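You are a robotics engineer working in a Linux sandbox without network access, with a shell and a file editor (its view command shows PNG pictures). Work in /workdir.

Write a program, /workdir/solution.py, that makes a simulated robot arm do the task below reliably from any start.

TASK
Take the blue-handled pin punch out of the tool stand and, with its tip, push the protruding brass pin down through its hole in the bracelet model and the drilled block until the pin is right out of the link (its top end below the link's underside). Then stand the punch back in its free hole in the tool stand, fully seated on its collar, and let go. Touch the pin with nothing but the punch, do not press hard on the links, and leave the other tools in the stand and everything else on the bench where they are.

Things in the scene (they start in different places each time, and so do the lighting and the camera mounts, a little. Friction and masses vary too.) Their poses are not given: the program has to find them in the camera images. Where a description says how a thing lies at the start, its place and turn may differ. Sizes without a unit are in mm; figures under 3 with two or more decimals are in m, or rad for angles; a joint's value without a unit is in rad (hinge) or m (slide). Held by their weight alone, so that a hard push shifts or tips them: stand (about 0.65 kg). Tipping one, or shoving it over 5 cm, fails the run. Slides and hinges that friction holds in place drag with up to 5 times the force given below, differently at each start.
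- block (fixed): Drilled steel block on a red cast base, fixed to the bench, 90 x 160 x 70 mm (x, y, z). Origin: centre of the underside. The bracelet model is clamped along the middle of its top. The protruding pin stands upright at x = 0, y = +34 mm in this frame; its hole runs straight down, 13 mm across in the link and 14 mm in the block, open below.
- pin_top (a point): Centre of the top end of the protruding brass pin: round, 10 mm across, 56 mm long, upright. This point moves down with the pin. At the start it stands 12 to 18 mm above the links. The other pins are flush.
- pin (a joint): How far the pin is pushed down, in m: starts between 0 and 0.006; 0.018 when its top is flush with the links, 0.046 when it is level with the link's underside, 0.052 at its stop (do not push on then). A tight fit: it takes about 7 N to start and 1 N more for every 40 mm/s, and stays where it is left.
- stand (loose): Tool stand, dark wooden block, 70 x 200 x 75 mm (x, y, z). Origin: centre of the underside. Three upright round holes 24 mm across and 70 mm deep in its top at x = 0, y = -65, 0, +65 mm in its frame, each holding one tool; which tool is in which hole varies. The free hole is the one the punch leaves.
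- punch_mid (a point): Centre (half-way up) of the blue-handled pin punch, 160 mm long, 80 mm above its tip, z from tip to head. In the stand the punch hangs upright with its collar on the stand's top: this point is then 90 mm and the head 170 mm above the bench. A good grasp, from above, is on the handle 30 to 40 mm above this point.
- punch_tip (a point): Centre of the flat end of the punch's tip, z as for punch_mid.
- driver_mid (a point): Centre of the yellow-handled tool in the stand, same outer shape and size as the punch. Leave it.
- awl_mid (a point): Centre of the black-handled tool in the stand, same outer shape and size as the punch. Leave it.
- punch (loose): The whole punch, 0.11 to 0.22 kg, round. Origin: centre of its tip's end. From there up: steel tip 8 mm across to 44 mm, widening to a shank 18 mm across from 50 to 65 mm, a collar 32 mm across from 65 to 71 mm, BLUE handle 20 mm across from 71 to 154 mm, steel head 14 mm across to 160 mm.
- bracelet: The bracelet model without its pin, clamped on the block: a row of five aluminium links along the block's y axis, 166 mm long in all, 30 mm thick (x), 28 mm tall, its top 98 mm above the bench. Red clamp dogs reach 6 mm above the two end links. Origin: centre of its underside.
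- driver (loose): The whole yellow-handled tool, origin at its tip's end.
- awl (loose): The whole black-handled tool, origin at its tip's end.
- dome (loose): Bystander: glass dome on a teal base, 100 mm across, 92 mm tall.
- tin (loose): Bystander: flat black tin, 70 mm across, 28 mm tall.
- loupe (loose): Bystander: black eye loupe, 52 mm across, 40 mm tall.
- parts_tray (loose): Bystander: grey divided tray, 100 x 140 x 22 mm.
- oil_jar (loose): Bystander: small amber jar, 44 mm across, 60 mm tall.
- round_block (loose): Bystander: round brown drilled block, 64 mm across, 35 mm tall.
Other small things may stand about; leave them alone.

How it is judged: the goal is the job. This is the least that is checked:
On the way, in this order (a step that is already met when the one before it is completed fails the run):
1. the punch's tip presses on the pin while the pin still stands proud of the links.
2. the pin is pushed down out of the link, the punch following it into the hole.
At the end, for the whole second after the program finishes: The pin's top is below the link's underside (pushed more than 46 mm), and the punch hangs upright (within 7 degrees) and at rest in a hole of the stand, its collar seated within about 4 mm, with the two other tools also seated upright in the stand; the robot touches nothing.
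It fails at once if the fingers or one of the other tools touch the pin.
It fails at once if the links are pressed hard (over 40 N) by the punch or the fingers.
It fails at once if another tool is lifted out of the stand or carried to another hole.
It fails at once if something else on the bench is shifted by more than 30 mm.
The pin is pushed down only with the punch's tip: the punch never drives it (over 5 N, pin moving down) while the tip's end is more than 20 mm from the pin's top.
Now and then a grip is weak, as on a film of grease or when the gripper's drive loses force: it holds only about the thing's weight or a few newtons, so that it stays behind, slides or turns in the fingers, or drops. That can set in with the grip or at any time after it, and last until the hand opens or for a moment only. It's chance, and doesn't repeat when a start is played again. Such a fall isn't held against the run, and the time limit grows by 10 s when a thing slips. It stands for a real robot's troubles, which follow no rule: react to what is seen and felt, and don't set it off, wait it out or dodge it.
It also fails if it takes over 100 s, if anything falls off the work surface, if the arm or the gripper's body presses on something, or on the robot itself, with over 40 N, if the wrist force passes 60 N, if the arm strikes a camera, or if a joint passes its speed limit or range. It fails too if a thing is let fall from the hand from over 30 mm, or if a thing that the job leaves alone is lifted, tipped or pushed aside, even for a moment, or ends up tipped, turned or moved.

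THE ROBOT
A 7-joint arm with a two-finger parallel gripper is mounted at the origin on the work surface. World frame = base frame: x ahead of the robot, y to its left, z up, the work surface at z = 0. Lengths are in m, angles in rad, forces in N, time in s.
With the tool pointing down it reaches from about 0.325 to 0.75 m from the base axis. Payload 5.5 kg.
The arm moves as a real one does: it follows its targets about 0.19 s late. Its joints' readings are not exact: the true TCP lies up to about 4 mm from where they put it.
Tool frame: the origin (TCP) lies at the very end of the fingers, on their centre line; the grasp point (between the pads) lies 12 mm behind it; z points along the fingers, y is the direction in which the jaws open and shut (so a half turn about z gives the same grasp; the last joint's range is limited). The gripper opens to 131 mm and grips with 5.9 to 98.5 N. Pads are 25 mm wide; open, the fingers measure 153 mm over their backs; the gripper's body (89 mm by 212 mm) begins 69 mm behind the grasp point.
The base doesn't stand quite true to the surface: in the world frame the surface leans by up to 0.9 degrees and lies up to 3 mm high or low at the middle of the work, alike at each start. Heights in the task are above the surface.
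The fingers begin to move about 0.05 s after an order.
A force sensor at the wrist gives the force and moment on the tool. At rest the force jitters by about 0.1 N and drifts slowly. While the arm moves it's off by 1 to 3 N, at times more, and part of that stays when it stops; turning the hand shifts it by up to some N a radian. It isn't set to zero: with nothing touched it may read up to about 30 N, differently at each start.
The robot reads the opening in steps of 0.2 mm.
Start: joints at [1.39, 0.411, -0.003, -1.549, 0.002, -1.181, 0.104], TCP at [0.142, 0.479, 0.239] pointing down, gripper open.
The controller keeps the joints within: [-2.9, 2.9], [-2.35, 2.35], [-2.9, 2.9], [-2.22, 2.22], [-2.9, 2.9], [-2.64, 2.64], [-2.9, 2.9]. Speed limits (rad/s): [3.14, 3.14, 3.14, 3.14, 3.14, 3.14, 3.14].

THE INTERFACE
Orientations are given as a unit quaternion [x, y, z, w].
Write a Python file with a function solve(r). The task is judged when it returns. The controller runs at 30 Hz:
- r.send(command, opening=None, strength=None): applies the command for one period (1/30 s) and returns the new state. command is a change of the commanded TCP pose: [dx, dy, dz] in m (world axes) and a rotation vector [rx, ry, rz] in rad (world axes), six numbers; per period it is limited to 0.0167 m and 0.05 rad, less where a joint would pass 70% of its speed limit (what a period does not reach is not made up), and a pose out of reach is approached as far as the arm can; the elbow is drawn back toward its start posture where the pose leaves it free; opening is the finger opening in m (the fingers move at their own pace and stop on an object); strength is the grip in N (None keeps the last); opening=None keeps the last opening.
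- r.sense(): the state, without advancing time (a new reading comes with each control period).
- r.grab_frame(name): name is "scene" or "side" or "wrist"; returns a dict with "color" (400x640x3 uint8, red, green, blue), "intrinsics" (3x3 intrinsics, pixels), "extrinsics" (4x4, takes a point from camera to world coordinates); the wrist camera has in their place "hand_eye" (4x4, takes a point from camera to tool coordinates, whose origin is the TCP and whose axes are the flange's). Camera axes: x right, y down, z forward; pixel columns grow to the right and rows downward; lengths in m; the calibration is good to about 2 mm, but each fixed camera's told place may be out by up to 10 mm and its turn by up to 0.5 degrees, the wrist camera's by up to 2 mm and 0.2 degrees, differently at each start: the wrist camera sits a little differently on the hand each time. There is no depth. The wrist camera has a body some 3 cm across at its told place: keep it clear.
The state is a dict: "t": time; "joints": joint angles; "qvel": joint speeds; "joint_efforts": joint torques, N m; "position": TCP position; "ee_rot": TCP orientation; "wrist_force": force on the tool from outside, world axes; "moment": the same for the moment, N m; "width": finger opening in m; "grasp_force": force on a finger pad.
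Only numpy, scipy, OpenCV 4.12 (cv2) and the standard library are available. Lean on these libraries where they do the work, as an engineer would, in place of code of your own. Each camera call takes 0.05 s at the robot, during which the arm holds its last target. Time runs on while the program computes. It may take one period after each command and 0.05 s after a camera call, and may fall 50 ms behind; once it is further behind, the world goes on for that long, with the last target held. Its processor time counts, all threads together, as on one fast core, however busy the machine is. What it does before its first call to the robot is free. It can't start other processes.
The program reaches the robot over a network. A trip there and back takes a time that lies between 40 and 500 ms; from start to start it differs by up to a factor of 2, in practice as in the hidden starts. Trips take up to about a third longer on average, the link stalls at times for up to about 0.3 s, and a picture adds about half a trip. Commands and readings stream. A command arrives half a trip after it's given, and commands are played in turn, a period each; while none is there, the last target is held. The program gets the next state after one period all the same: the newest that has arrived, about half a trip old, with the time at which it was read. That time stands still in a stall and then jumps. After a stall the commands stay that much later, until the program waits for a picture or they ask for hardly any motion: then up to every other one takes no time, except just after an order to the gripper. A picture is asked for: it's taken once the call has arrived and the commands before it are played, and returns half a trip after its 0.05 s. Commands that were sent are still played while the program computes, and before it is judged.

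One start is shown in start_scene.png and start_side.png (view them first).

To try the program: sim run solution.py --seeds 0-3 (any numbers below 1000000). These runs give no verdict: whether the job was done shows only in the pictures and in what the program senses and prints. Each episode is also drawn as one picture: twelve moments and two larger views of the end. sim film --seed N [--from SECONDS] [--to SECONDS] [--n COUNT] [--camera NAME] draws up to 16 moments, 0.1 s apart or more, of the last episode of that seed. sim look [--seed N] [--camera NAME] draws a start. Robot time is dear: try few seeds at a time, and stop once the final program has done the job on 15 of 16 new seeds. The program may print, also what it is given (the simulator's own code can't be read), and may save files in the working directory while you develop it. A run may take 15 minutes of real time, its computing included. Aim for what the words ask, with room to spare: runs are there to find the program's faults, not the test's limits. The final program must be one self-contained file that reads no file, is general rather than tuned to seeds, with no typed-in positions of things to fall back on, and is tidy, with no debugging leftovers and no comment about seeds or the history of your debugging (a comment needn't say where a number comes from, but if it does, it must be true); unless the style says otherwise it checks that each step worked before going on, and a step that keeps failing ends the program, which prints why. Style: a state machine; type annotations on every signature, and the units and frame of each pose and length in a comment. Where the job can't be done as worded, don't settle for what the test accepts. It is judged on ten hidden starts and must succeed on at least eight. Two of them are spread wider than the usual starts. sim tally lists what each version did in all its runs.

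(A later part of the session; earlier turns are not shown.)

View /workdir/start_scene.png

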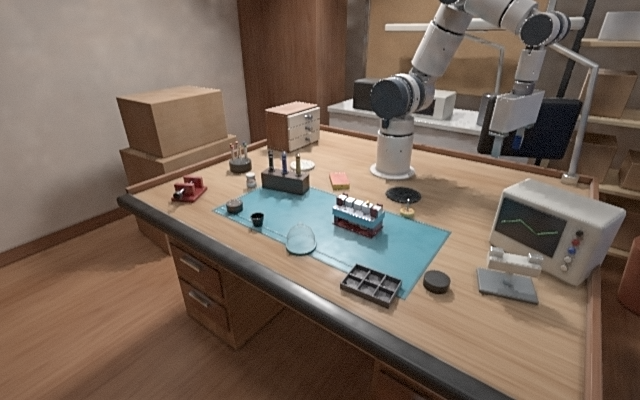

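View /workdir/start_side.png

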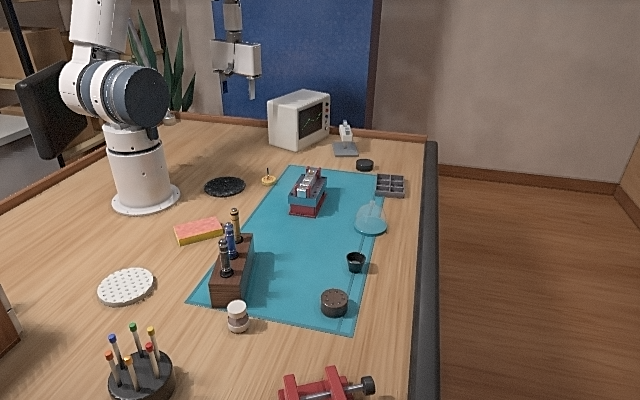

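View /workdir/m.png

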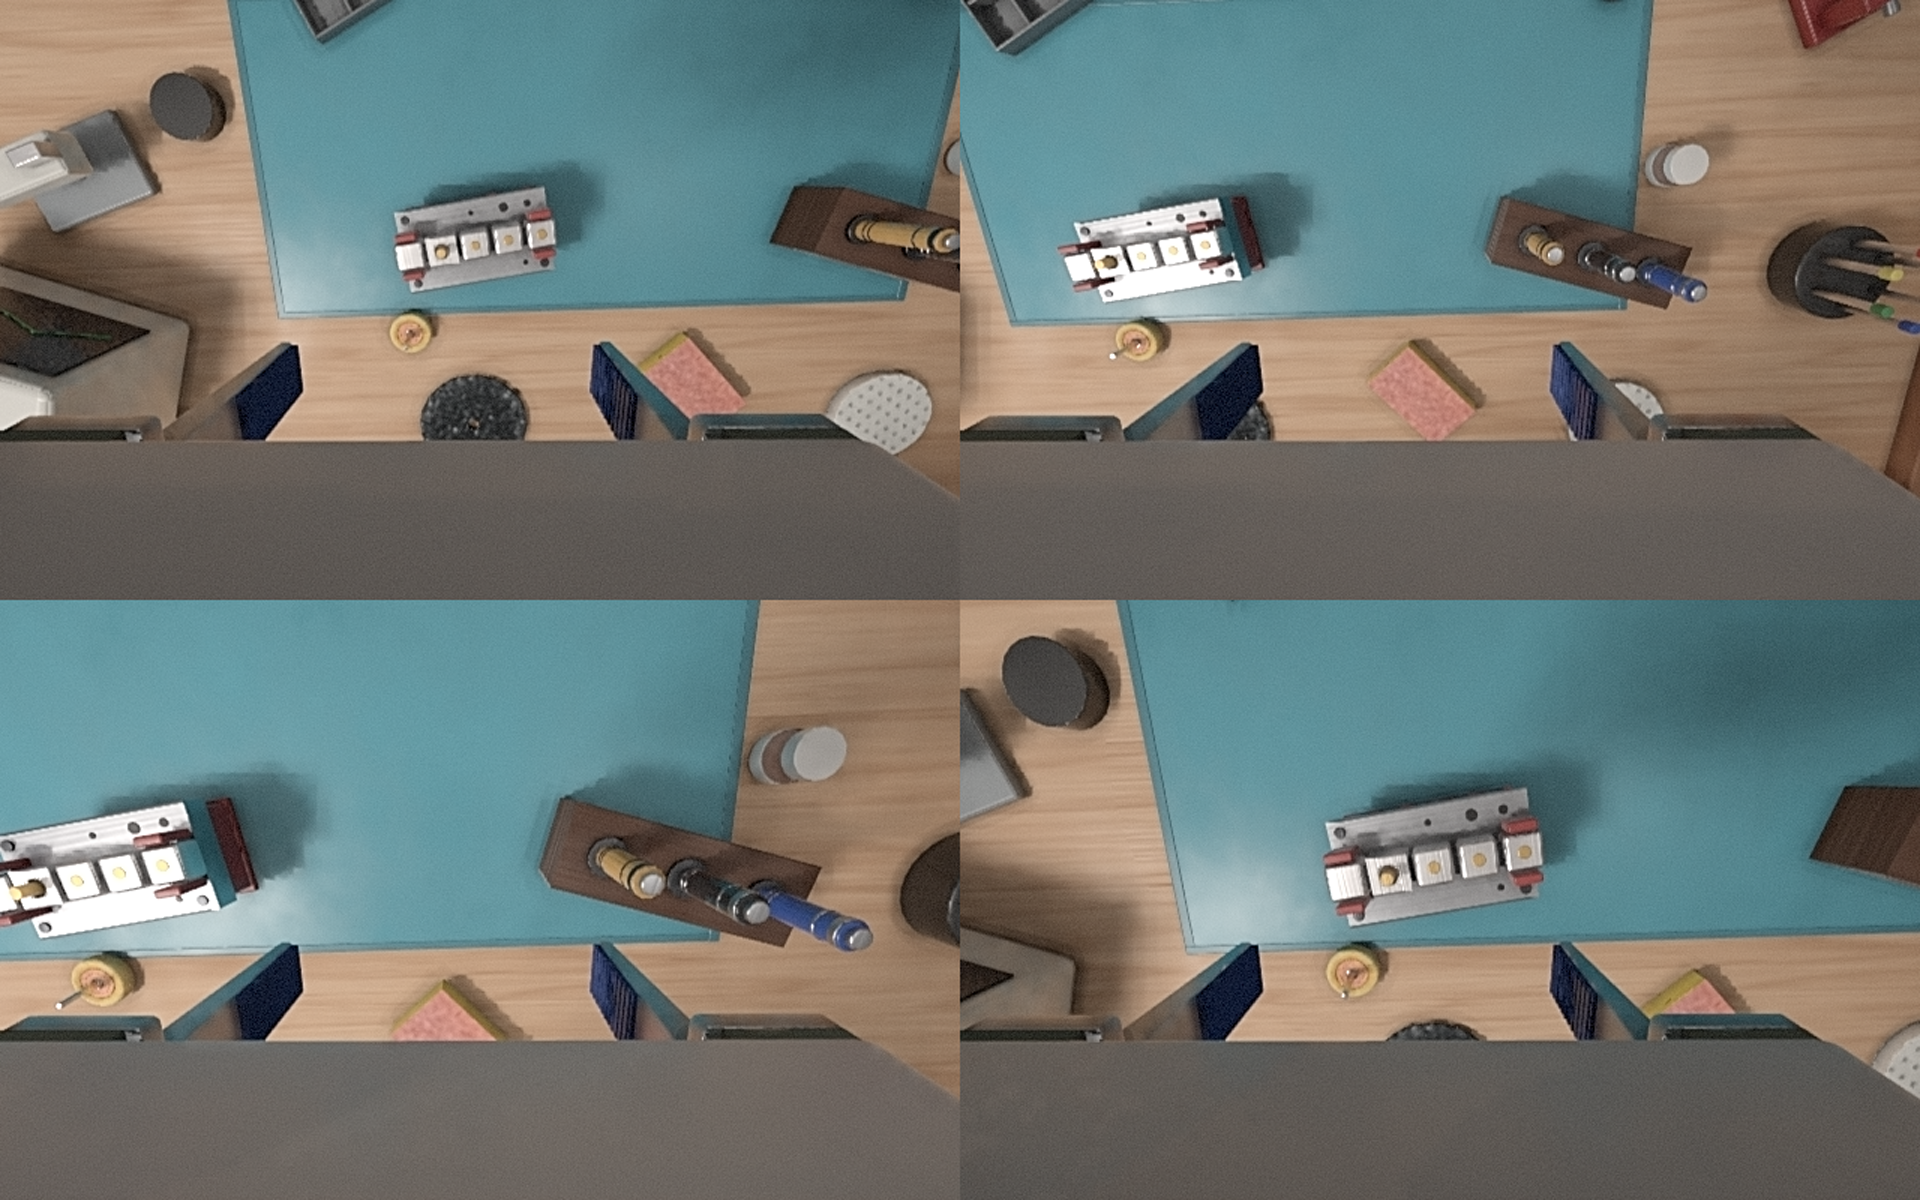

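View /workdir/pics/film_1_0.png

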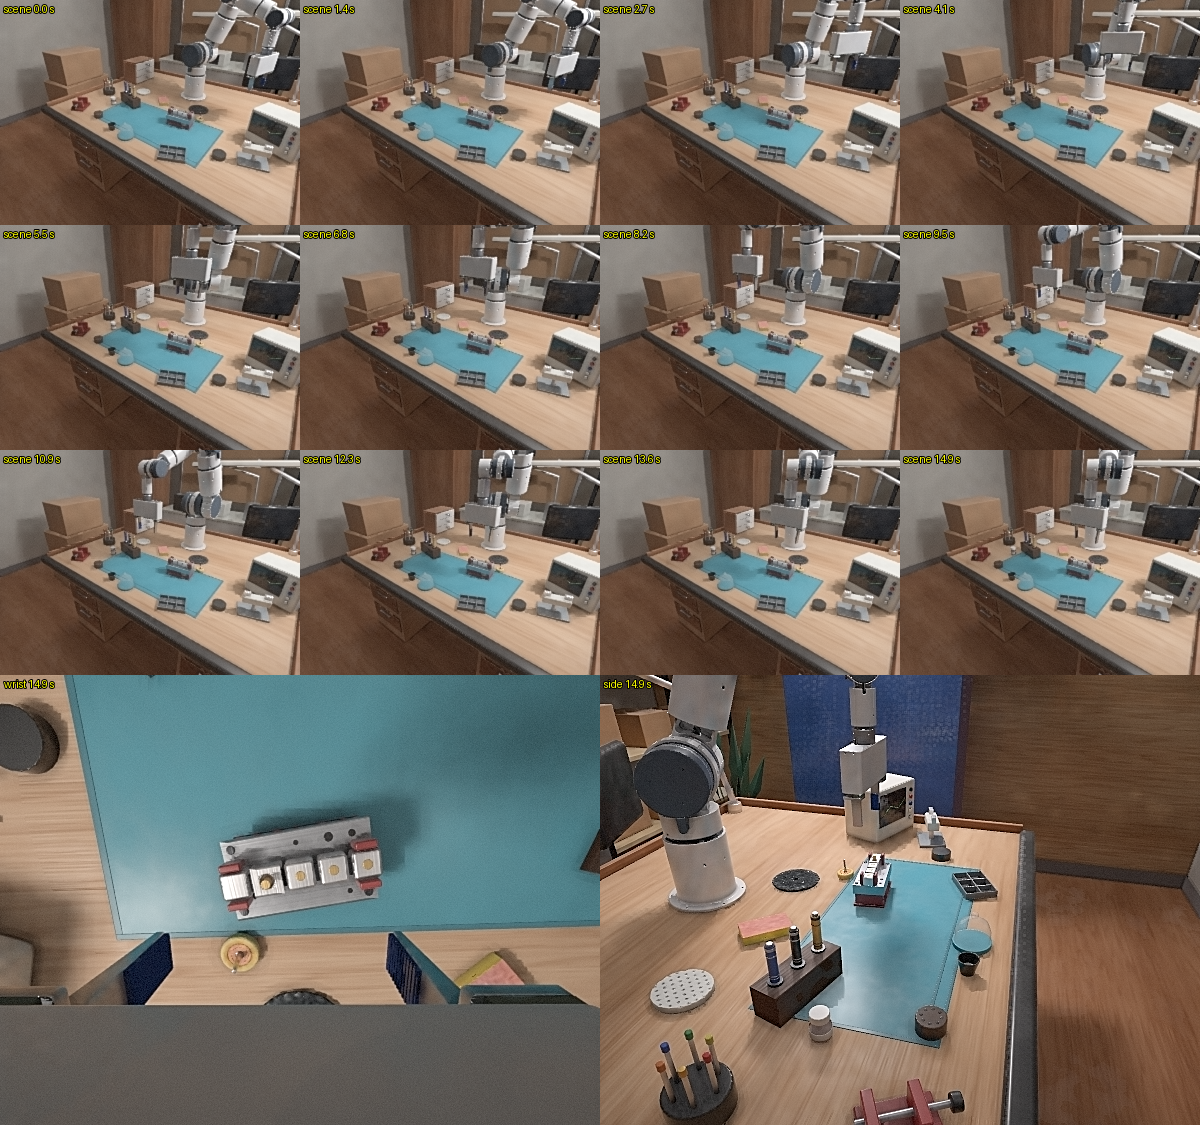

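```bash
cd /workdir; cat > t.py <<'E'
import cv2,numpy as np,pickle,glob
from scipy.spatial.transform import Rotation as R
np.set_printoptions(precision=4,suppress=True)
o=pickle.load(open(glob.glob('d/probe*')[0],'rb'))
def T(i):
    n,f,s=o[i]; M=np.eye(4); M[:3,:3]=R.from_quat(s['ee_rot']).as_matrix(); M[:3,3]=s['position']; return M@f['hand_eye'],f['intrinsics']
def at(i,u,v,z):
    M,K=T(i); d=M[:3,:3]@np.linalg.solve(K,[u/1.5-.17,v/1.5-.17,1]); return M[:3,3]+d*(z-M[2,3])/d[2]
print(at(4,1697-960,292,.17),at(5,860,938-600,.17))
print(at(3,441,252,.114),at(6,1388-960,876-600,.114),at(4,1100-960,264,.114))
print(at(3,476,245,.098),at(6,1434-960,867-600,.098),at(5,78,880-600,.098))
print(at(3,542,233,.098),at(6,1525-960,852-600,.098),at(5,163,865-600,.098))
a=o[6][1]['color'][140:230,230:400,::-1]; b=o[5][1]['color'][130:240,380:590,::-1];c=o[4][1]['color'][120:210,50:220,::-1]
f=lambda x:cv2.resize(x,(1200,int(1200*x.shape[0]/x.shape[1])),interpolation=cv2.INTER_CUBIC)
cv2.imwrite('m.png',np.vstack([f(a),f(b),f(c)]))
E
python3 t.py
```

View /workdir/m.png

```text
[ 0.4345 -0.3891  0.17  ] [ 0.4357 -0.3912  0.17  ]
[0.4651 0.1722 0.114 ] [0.467  0.1725 0.114 ] [0.4586 0.1712 0.114 ]
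[0.4691 0.1376 0.098 ] [0.4699 0.1395 0.098 ] [0.4644 0.138  0.098 ]
[0.4801 0.0709 0.098 ] [0.48   0.0718 0.098 ] [0.4747 0.0717 0.098 ]
```

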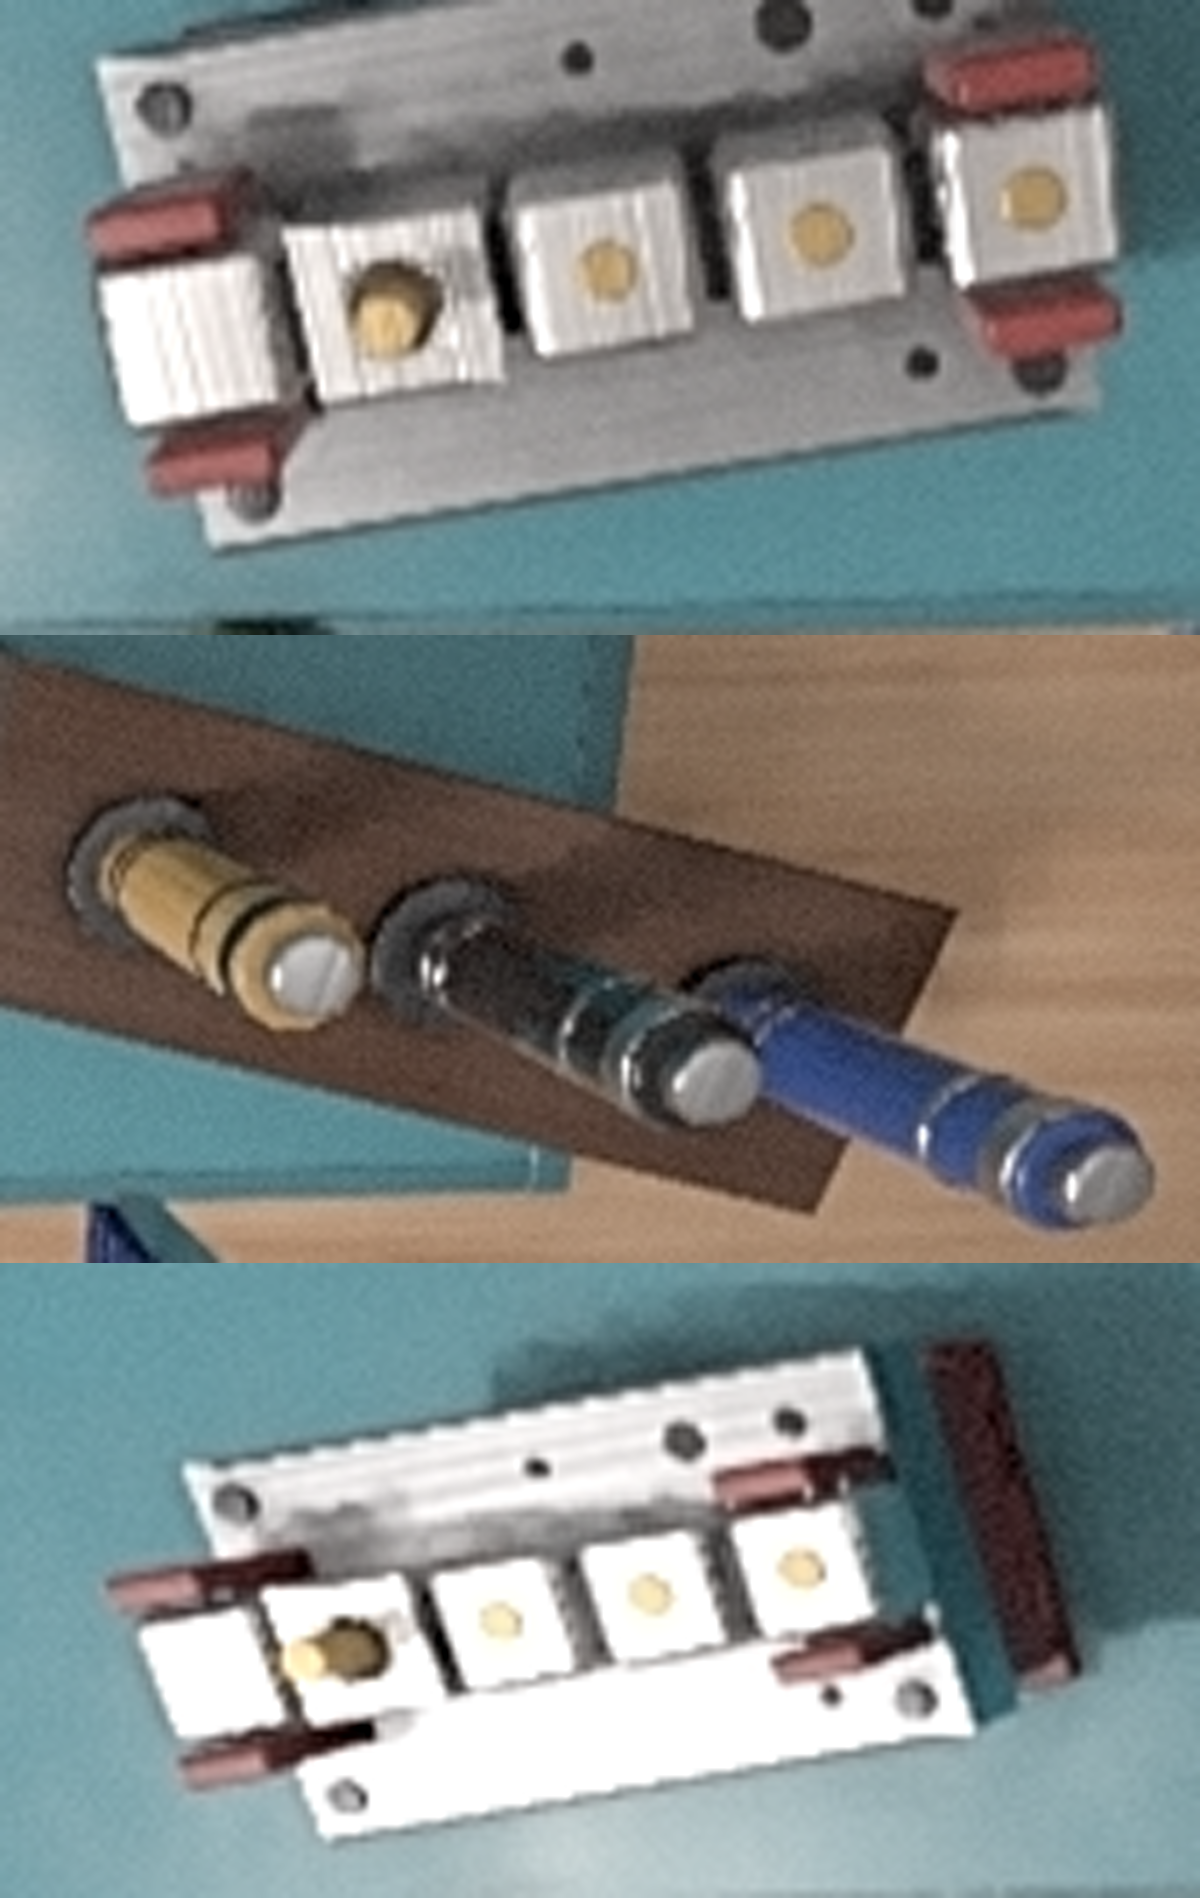

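```bash
cd /workdir; cat > probe2.py <<'E'
import numpy as np, pickle, time
from scipy.spatial.transform import Rotation as R
np.set_printoptions(precision=4,suppress=True)
def solve(r):
    out=[];log=[]
    def send(c=np.zeros(6),**k):
        s=r.send(c,**k); log.append((np.array(c),s)); return s
    def snap(tag,n='wrist'):
        f=r.grab_frame(n); st=r.sense(); out.append((tag,f,st)); return f
    def wait(n,**k):
        for i in range(n): send(**k)
    wait(45)
    P=[np.array([0.142,0.479,0.239]),R.from_euler('z',1.2827)*R.from_euler('x',np.pi)]
    def go(p,yaw,v=0.006,w8=25):
        Rt=R.from_euler('z',yaw)*R.from_euler('x',np.pi)
        d=np.array(p)-P[0]; w=(Rt*P[1].inv()).as_rotvec()
        n=int(max(np.linalg.norm(d)/v,np.linalg.norm(w)/0.022,12))
        u=np.linspace(0,1,n+1); u=np.diff(3*u**2-2*u**3)
        for a in u: send(np.r_[d*a,w*a])
        P[0]=np.array(p);P[1]=Rt
        wait(w8); st=log[-1][1]
        print(round(st['t'],1),p,np.array(st['position'])-p,(R.from_quat(st['ee_rot'])*Rt.inv()).as_rotvec(),st['wrist_force'],st['width'],st['grasp_force'])
    go([0.25,0.4,0.35],1.0,w8=0)
    y=0.15
    go([0.467,0.17,0.3],y,w8=0)
    go([0.467,0.172,0.2],y)
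    for i in range(6): snap('blk'); wait(4)
    go([0.40,0.172,0.16],y); snap('blk2')
    go([0.43,0.1,0.26],y,w8=0)
    send(opening=0.06)
    go([0.36,-0.39,0.24],y); snap('p0')
    go([0.435,-0.39,0.24],y); snap('p1')
    go([0.435,-0.39,0.185],y); snap('p2')
    go([0.435,-0.39,0.11],y,v=0.003); snap('p3')
    wait(30,opening=0.0,strength=50); snap('grasp')
    go([0.435,-0.39,0.24],y,v=0.003); snap('lift'); snap('lift','side');snap('lift','scene')
    go([0.467,-0.1,0.24],y); snap('mat')
    go([0.467,0.172,0.24],y); snap('over')
    go([0.467,0.172,0.225],y); snap('over2'); snap('over2','side');snap('over2','scene')
    for i in range(200):
        s=send(np.r_[0,0,-0.0001,0,0,0]); P[0][2]-=0.0001
    wait(20); snap('push')
    pickle.dump((out,log),open(f'd/p2.pkl','wb'))
E
sim run probe2.py --seeds 0
```

```text
seed 0: ran (42.74 s, 0.11 s of it while the program computed)
  peaks (forces smoothed over 0.04 s; joint_speed as a share of its limit): {'wrist_N': 6.58, 'joint_speed': 0.22}
  printed:
    2.3 [0.25, 0.4, 0.35] [-0.0447  0.0334 -0.048 ] [-0.0016 -0.001   0.119 ] [  5.9599  11.7861 -17.4567] 0.13117499999999999 0.0
    4.1 [0.467, 0.17, 0.3] [-0.0342  0.033   0.0086] [0.0011 0.0001 0.1259] [  6.646    9.8753 -17.6649] 0.13117499999999999 0.0
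    5.5 [0.467, 0.172, 0.2] [-0.0002  0.0004 -0.0025] [-0.0012  0.0038 -0.0008] [  6.1087  10.4179 -18.1039] 0.13117499999999999 0.0
    9.8 [0.4, 0.172, 0.16] [ 0.001  -0.0002 -0.0004] [-0.0003 -0.0005 -0.0014] [  6.4096  10.3226 -17.5884] 0.13117499999999999 0.0
    11.0 [0.43, 0.1, 0.26] [-0.0202  0.0477 -0.0649] [0.0009 0.0036 0.0029] [  6.1188  10.4983 -18.1773] 0.13117499999999999 0.0
    14.6 [0.36, -0.39, 0.24] [ 0.0012 -0.0002 -0.0018] [0.0011 0.0017 0.0008] [  6.2211  10.6067 -18.2415] 0.060074999999999996 0.0
    16.2 [0.435, -0.39, 0.24] [ 0.0018  0.0012 -0.    ] [-0.0007 -0.0011  0.002 ] [  6.3782  10.578  -17.8569] 0.060074999999999996 0.0
    17.8 [0.435, -0.39, 0.185] [-0.0002 -0.0002  0.0004] [-0.0018  0.0004 -0.0015] [  6.2835  10.9704 -17.7954] 0.060074999999999996 0.0
    19.9 [0.435, -0.39, 0.11] [-0.0004 -0.0005 -0.0002] [-0.0011  0.0008 -0.0019] [  6.1842  10.5613 -17.7333] 0.060074999999999996 0.0
    24.0 [0.435, -0.39, 0.24] [ 0.0003  0.0004 -0.0008] [ 0.0004  0.0004 -0.0007] [  6.4583  10.5466 -19.5422] 0.019125 49.99945806339383
    27.5 [0.467, -0.1, 0.24] [-0.0003  0.      0.0007] [-0.0004 -0.0018 -0.0021] [  6.4305  10.6166 -19.0205] 0.019125 49.999762549996376
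    30.4 [0.467, 0.172, 0.24] [ 0.0001  0.0019 -0.0006] [ 0.0016 -0.      0.0028] [  6.5777  10.9521 -19.4783] 0.019125 49.99927069991827
    32.2 [0.467, 0.172, 0.225] [ 0.0001  0.0002 -0.0006] [-0.0002  0.0004 -0.0006] [  6.5077  10.5339 -19.285 ] 0.019125 49.99918079003692
seed 0 drawn, picture: /workdir/pics/film_2_0.png
1 run
```

```bash
cd /workdir; cat > t.py <<'E'
import cv2,numpy as np,pickle,glob
from scipy.spatial.transform import Rotation as R
np.set_printoptions(precision=2,suppress=True,linewidth=150)
o,log=pickle.load(open('d/p2.pkl','rb'))
W=[(t,f,s) for t,f,s in o if 'hand_eye' in f][5:]
I=[]
for t,f,s in W:
    im=np.ascontiguousarray(f['color'][100:300,220:400,::-1]); im=cv2.resize(im,None,fx=2.7,fy=2.7,interpolation=cv2.INTER_CUBIC); cv2.putText(im,t,(5,20),0,.7,(0,255,255),2); I.append(im)
while len(I)%4: I.append(I[0]*0)
cv2.imwrite('m.png',np.vstack([np.hstack(I[i:i+4]) for i in range(0,len(I),4)]))
for c,s in log[:45:2]: print(round(s['t'],2),s['position']*1000,s['qvel']*1000,s['wrist_force'])
for c,s in log[-230::6]: print(round(s['t'],2),s['position']*1000,s['wrist_force'],s['moment'])
for t,f,s in o[:6]:
    c=f['color'].astype(float); y=(c[...,0]+c[...,1])/2-c[...,2]
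    g=np.clip(y[140:200,325:360]-20,0,None); yy,xx=np.mgrid[140:200,325:360]
    print(round(s['t'],2),(g*xx).sum()/g.sum(),(g*yy).sum()/g.sum(),s['position']*1000)
E
python3 t.py
```

View /workdir/m.png

```text
0.0 [140.53 475.33 232.74] [-6.2  -0.95 -4.64  0.21  1.15  5.42  0.56] [  5.62  10.84 -18.15]
0.0 [140.53 475.33 232.74] [-6.2  -0.95 -4.64  0.21  1.15  5.42  0.56] [  5.62  10.84 -18.15]
0.07 [140.78 475.44 233.03] [ 4.72 -3.65 -2.57  3.75 -0.87  1.71  0.9 ] [  6.24  10.91 -17.51]
0.12 [140.6  475.4  232.88] [-0.77  6.28  3.29 -6.29 -0.57 -0.95  1.06] [  5.71  10.78 -17.82]
0.18 [140.66 475.37 232.87] [ 0.05 -3.15 -2.27  4.88 -2.71 -0.84 -3.  ] [  5.78  11.04 -17.76]
0.25 [140.7  475.43 232.97] [-0.2   3.84  5.62 -3.2   2.32 -0.55  0.67] [  5.79  10.76 -17.81]
0.33 [140.64 475.38 232.88] [-1.49 -4.93 -0.64  3.87 -2.89  1.74  0.84] [  5.61  10.72 -17.95]
0.38 [140.71 475.42 232.96] [ 0.42 -2.56 -2.8  -0.79 -0.14  1.32 -0.26] [  5.78  10.64 -17.71]
0.47 [140.62 475.39 232.87] [-1.95  3.46  1.59  2.57 -0.79 -0.6  -0.09] [  5.56  10.66 -17.98]
0.52 [140.69 475.4  232.93] [ 0.58 -3.22 -0.41  3.13  1.24  2.86  0.67] [  5.85  10.61 -17.93]
0.6 [140.64 475.4  232.89] [ 2.23  1.02  1.62 -3.8  -3.44  0.71 -3.96] [  5.65  10.61 -17.99]
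0.67 [140.68 475.4  232.92] [ 5.01 -0.73 -5.42 -0.41  0.08  0.28 -1.2 ] [  5.72  10.77 -17.85]
0.72 [140.67 475.4  232.92] [-1.24  2.14  1.7  -4.02  1.44 -1.28  2.68] [  5.75  10.63 -17.99]
0.78 [140.65 475.4  232.9 ] [-0.49 -0.12 -2.79 -0.07  0.98 -2.1  -2.36] [  5.64  10.85 -18.  ]
0.85 [140.68 475.4  232.93] [-1.76 -1.1   1.98  0.74  0.21  3.67 -1.01] [  5.83  10.72 -17.91]
0.93 [140.65 475.4  232.91] [-0.99 -1.95  0.21  0.36 -2.02 -4.98  0.06] [  5.79  10.78 -18.02]
0.98 [140.67 475.4  232.92] [-1.85 -1.77  0.49  1.3  -1.89  0.97 -1.51] [  5.83  10.76 -17.93]
1.07 [140.66 475.4  232.91] [-2.69  1.17 -0.47 -0.3   0.21 -1.67  1.33] [  5.84  10.84 -17.92]
1.13 [140.66 475.4  232.92] [-1.95 -0.14  2.   -1.3  -0.6   1.33  2.04] [  5.92  10.84 -17.89]
1.18 [140.67 475.4  232.91] [ 1.24 -0.19  3.27 -1.01  0.17  0.79  0.04] [  5.92  10.7  -17.96]
1.27 [140.66 475.4  232.91] [ 1.56  1.65  2.36  1.34  6.55  2.84 -2.08] [  5.96  10.84 -18.06]
1.33 [140.67 475.4  232.91] [ 0.49  2.87  0.78 -1.01  0.17 -3.22 -1.57] [  5.83  10.82 -17.88]
1.38 [140.66 475.4  232.91] [-1.67  2.62 -0.71 -1.24  2.29 -3.28  3.42] [  5.82  10.75 -17.89]
31.82 [467.4  172.37 225.77] [  6.49  10.56 -19.45] [ 0.15 -0.22 -0.06]
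32.15 [467.21 172.2  224.54] [  6.43  10.46 -19.11] [ 0.16 -0.21 -0.06]
33.62 [467.51 172.35 224.5 ] [  6.04  10.74 -19.07] [ 0.15 -0.21 -0.04]
33.83 [467.52 172.35 224.5 ] [  6.24  10.57 -19.01] [ 0.16 -0.21 -0.05]
34.02 [467.23 172.26 224.17] [  5.95  10.52 -19.01] [ 0.15 -0.2  -0.04]
34.21 [466.81 172.02 223.61] [  6.15  10.55 -19.16] [ 0.15 -0.23 -0.05]
34.42 [467.16 172.2  222.98] [  6.37  10.27 -19.32] [ 0.14 -0.22 -0.04]
34.62 [467.29 172.25 222.4 ] [  6.28  10.49 -19.15] [ 0.15 -0.22 -0.05]
34.83 [467.34 172.27 221.78] [  6.32  10.58 -19.02] [ 0.15 -0.22 -0.04]
35.02 [467.36 172.27 221.22] [  6.38  10.49 -19.46] [ 0.14 -0.2  -0.03]
35.21 [467.37 172.28 220.68] [  6.31  10.59 -19.26] [ 0.16 -0.2  -0.02]
35.42 [467.38 172.29 220.07] [  6.22  10.37 -19.36] [ 0.14 -0.21 -0.03]
35.59 [467.42 172.31 219.59] [  6.25  10.21 -19.24] [ 0.13 -0.21 -0.05]
35.82 [467.5  172.34 218.96] [  6.06  10.41 -19.33] [ 0.17 -0.22 -0.05]
36.01 [467.59 172.39 218.45] [  6.15  10.43 -19.01] [ 0.15 -0.21 -0.05]
36.23 [467.72 172.45 217.88] [  6.4   10.49 -19.14] [ 0.15 -0.22 -0.04]
36.42 [467.85 172.52 217.4 ] [  6.08  10.67 -19.26] [ 0.15 -0.2  -0.05]
36.62 [468.02 172.6  216.88] [  6.07  10.56 -19.3 ] [ 0.14 -0.21 -0.05]
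36.82 [468.19 172.69 216.42] [  6.26  10.43 -19.2 ] [ 0.15 -0.21 -0.03]
37.01 [468.12 172.65 215.8 ] [  6.59  10.55 -19.24] [ 0.15 -0.22 -0.05]
37.23 [467.58 172.38 214.79] [  6.34  10.24 -19.09] [ 0.14 -0.22 -0.04]
37.42 [467.45 172.32 214.14] [  6.39  10.38 -19.12] [ 0.16 -0.22 -0.05]
37.62 [467.41 172.3  213.48] [  6.25  10.1  -19.29] [ 0.16 -0.21 -0.05]
37.82 [467.39 172.29 212.89] [  6.25  10.34 -19.13] [ 0.16 -0.2  -0.06]
38.01 [467.38 172.29 212.31] [  6.28  10.52 -19.18] [ 0.14 -0.21 -0.05]
38.23 [467.38 172.28 211.66] [  6.18  10.23 -19.11] [ 0.14 -0.21 -0.05]
38.41 [467.38 172.28 211.11] [  6.55  10.17 -19.14] [ 0.16 -0.21 -0.03]
38.62 [467.38 172.28 210.49] [  6.31  10.41 -19.28] [ 0.15 -0.22 -0.05]
38.83 [467.38 172.28 209.86] [  6.39  10.57 -19.39] [ 0.15 -0.21 -0.04]
39.02 [467.56 172.29 209.66] [  5.68  10.59 -14.49] [ 0.19  0.03 -0.05]
39.23 [467.79 172.3  209.29] [  5.1   10.88 -11.66] [ 0.18  0.12 -0.05]
39.42 [467.79 172.3  208.72] [  5.3   10.64 -11.59] [ 0.16  0.13 -0.06]
39.62 [467.79 172.3  208.12] [  5.61  10.76 -11.31] [ 0.17  0.12 -0.04]
39.82 [467.8  172.3  207.52] [  5.29  10.63 -11.39] [ 0.18  0.1  -0.04]
40.02 [467.8  172.29 206.89] [  5.33  10.75 -11.71] [ 0.17  0.09 -0.03]
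40.22 [467.81 172.29 206.31] [  5.29  10.68 -11.61] [ 0.16  0.11 -0.04]
40.42 [467.81 172.29 205.69] [  5.3   10.69 -11.57] [ 0.16  0.11 -0.04]
40.61 [467.81 172.29 205.21] [  5.47  10.72 -11.78] [ 0.18  0.11 -0.05]
40.82 [467.8  172.29 205.11] [  5.57  10.91 -11.57] [ 0.18  0.09 -0.05]
5.85 334.63524590163934 198.79918032786884 [467.35 172.31 199.39]
6.38 334.6512605042017 198.7983193277311 [467.35 172.34 199.49]
6.88 334.65145228215766 198.80497925311204 [467.38 172.31 199.53]
7.41 334.65354330708664 198.78740157480314 [467.39 172.3  199.55]
7.93 334.73015873015873 198.78968253968253 [467.4  172.3  199.55]
8.45 334.67692307692306 198.7846153846154 [467.39 172.3  199.53]
```

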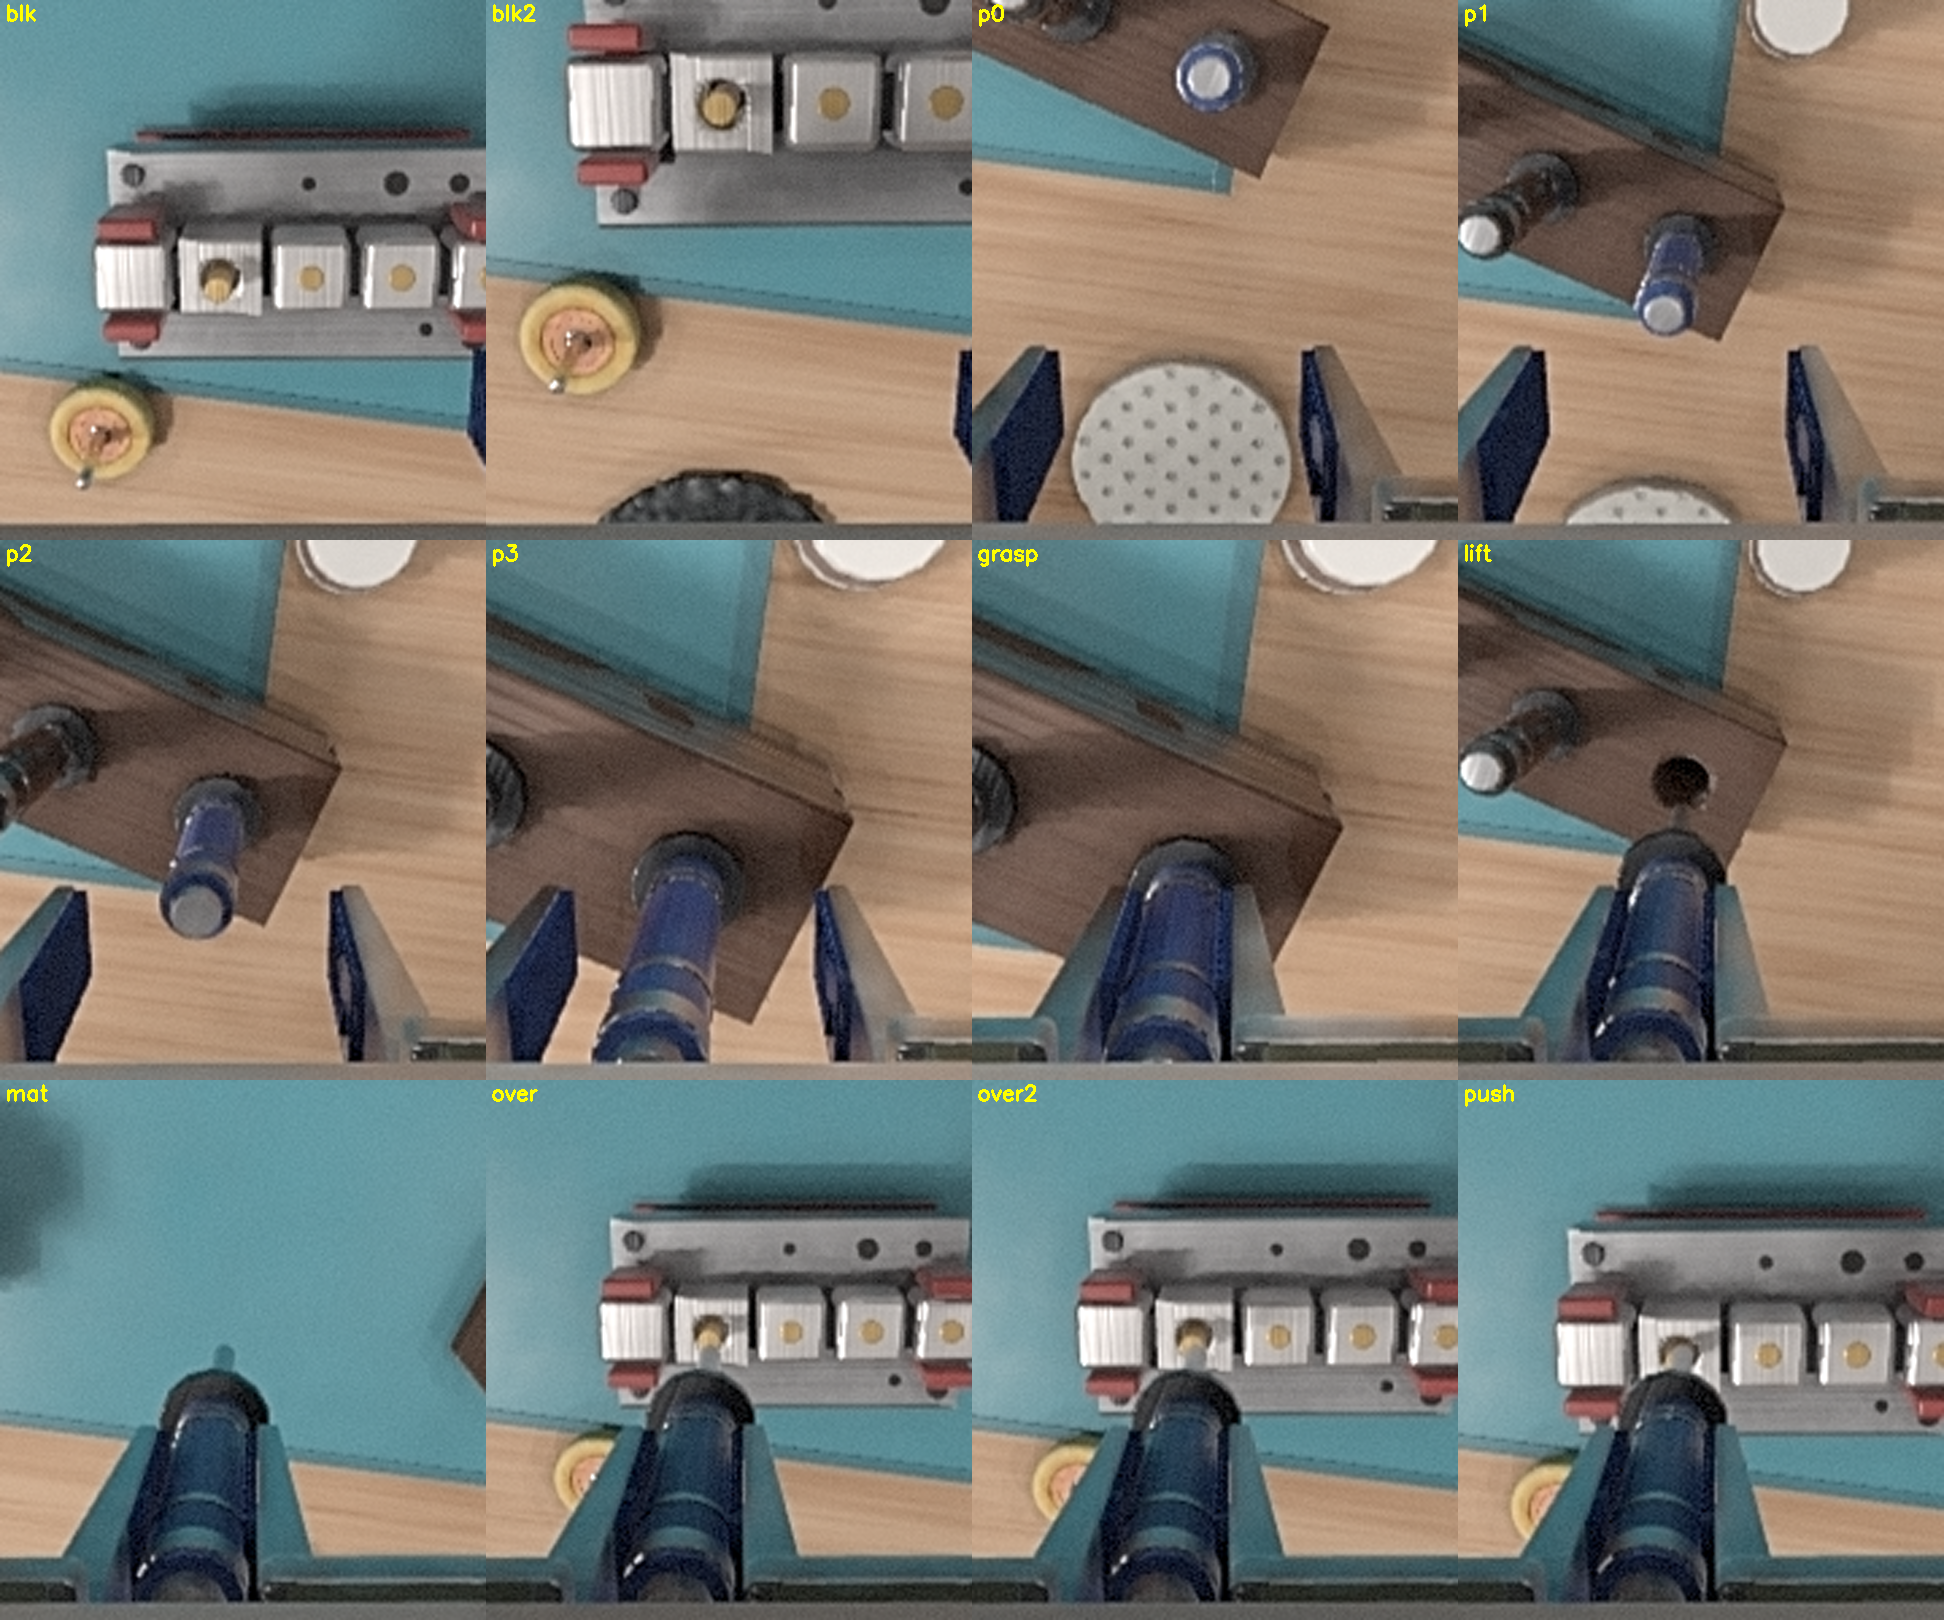

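```bash
cd /workdir; cat > t.py <<'E'
import cv2,numpy as np,pickle,glob
from scipy.spatial.transform import Rotation as R
from scipy.optimize import least_squares
np.set_printoptions(precision=4,suppress=True,linewidth=150)
o,log=pickle.load(open('d/p2.pkl','rb'))
W={t:(f,s) for t,f,s in o if 'hand_eye' in f}
def T(t):
    f,s=W[t]; M=np.eye(4); M[:3,:3]=R.from_quat(s['ee_rot']).as_matrix(); M[:3,3]=s['position']; return M@f['hand_eye'],f['intrinsics']
def proj(t,P):
    M,K=T(t); c=(P-M[:3,3])@M[:3,:3]; return (c@K.T)[...,:2]/c[...,2:]
obs={'p0':(1209-972,77),'p1':(1663-1458,313),'p2':(197,912-540)}
f=lambda P:np.concatenate([proj(t,P)-((np.array(v)+.5)/2.7-.5+[220,100]) for t,v in obs.items()])
s=least_squares(f,[.43,-.39,.17]); print(s.x,s.fun); H=s.x
I=[];a=np.linspace(0,2*np.pi,24)
for t in ['p0','p2','p3','grasp','mat']:
    c=proj(t if t!='mat' else 'grasp',H-[0,0,.04 if t in('p0','p2') else .065]).astype(int); Z=8
    im=cv2.resize(W[t][0]['color'][c[1]-55:c[1]+65,c[0]-30:c[0]+30,::-1],None,fx=Z,fy=Z,interpolation=cv2.INTER_CUBIC)
    im=(255*(im/255.)**.7).astype(np.uint8); raw=im.copy()
    for h,r in [(160,7),(154,10),(140,10),(130,10),(120,10),(71,16),(65,16),(0,4)]:
        P=H+np.c_[r*np.cos(a),r*np.sin(a),0*a+h-160]/1000
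        for p in proj(t if t!='mat' else 'grasp',P): cv2.circle(im,tuple((((p-c+[30,55])+.5)*Z-.5).astype(int)),1,(0,255,255),-1)
    I.append(np.vstack([raw,im]))
cv2.imwrite('m.png',np.hstack(I))
Q=np.array([s['joints'] for c,s in log[::5]]);P=np.array([s['position'] for c,s in log[::5]]);O=R.from_quat([s['ee_rot'] for c,s in log[::5]])
import itertools
for sg in itertools.product([1,-1],repeat=2):
    ax='zyzyzyz';sn=[1,1,1,sg[0],1,sg[1],1]
    M=R.identity(len(Q));Ms=[M]
    for i in range(7): M=M*R.from_euler(ax[i],sn[i]*Q[:,i]);Ms.append(M)
    D=M.inv()*O; print(sg,D.mean().as_rotvec(),(D*D.mean().inv()).magnitude().max())
    A=np.stack([Ms[i].as_matrix()[:,:,2] for i in (0,2,4,6)],-1).reshape(-1,4)
    x=np.linalg.lstsq(A,P.ravel(),rcond=None)[0];print(x,abs(A@x-P.ravel()).max())
E
python3 t.py
```

View /workdir/m.png

```text
[ 0.4327 -0.3863  0.1732] [ 1.2775  0.4569  0.4915 -1.1686 -1.4912  0.5399]
(1, 1) [-1.2067 -0.1952  2.894 ] 0.8992914168666079
[-0.5883  1.2567 -0.2412  0.3348] 0.13558722446358157
(1, -1) [-3.1167 -0.1943 -0.1079] 1.6929450803539259
[-0.4127  0.8297 -0.1575 -0.0343] 0.12858157718676114
(-1, 1) [2.8099 0.2415 1.3841] 1.5489306685354354
[-0.0365  0.4376  0.3411  0.0059] 0.05937214793445866
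(-1, -1) [0.     0.     3.1416] 8.052520811257689e-16
[0.1444 0.4402 0.3446 0.178 ] 0.060371853394702024
```

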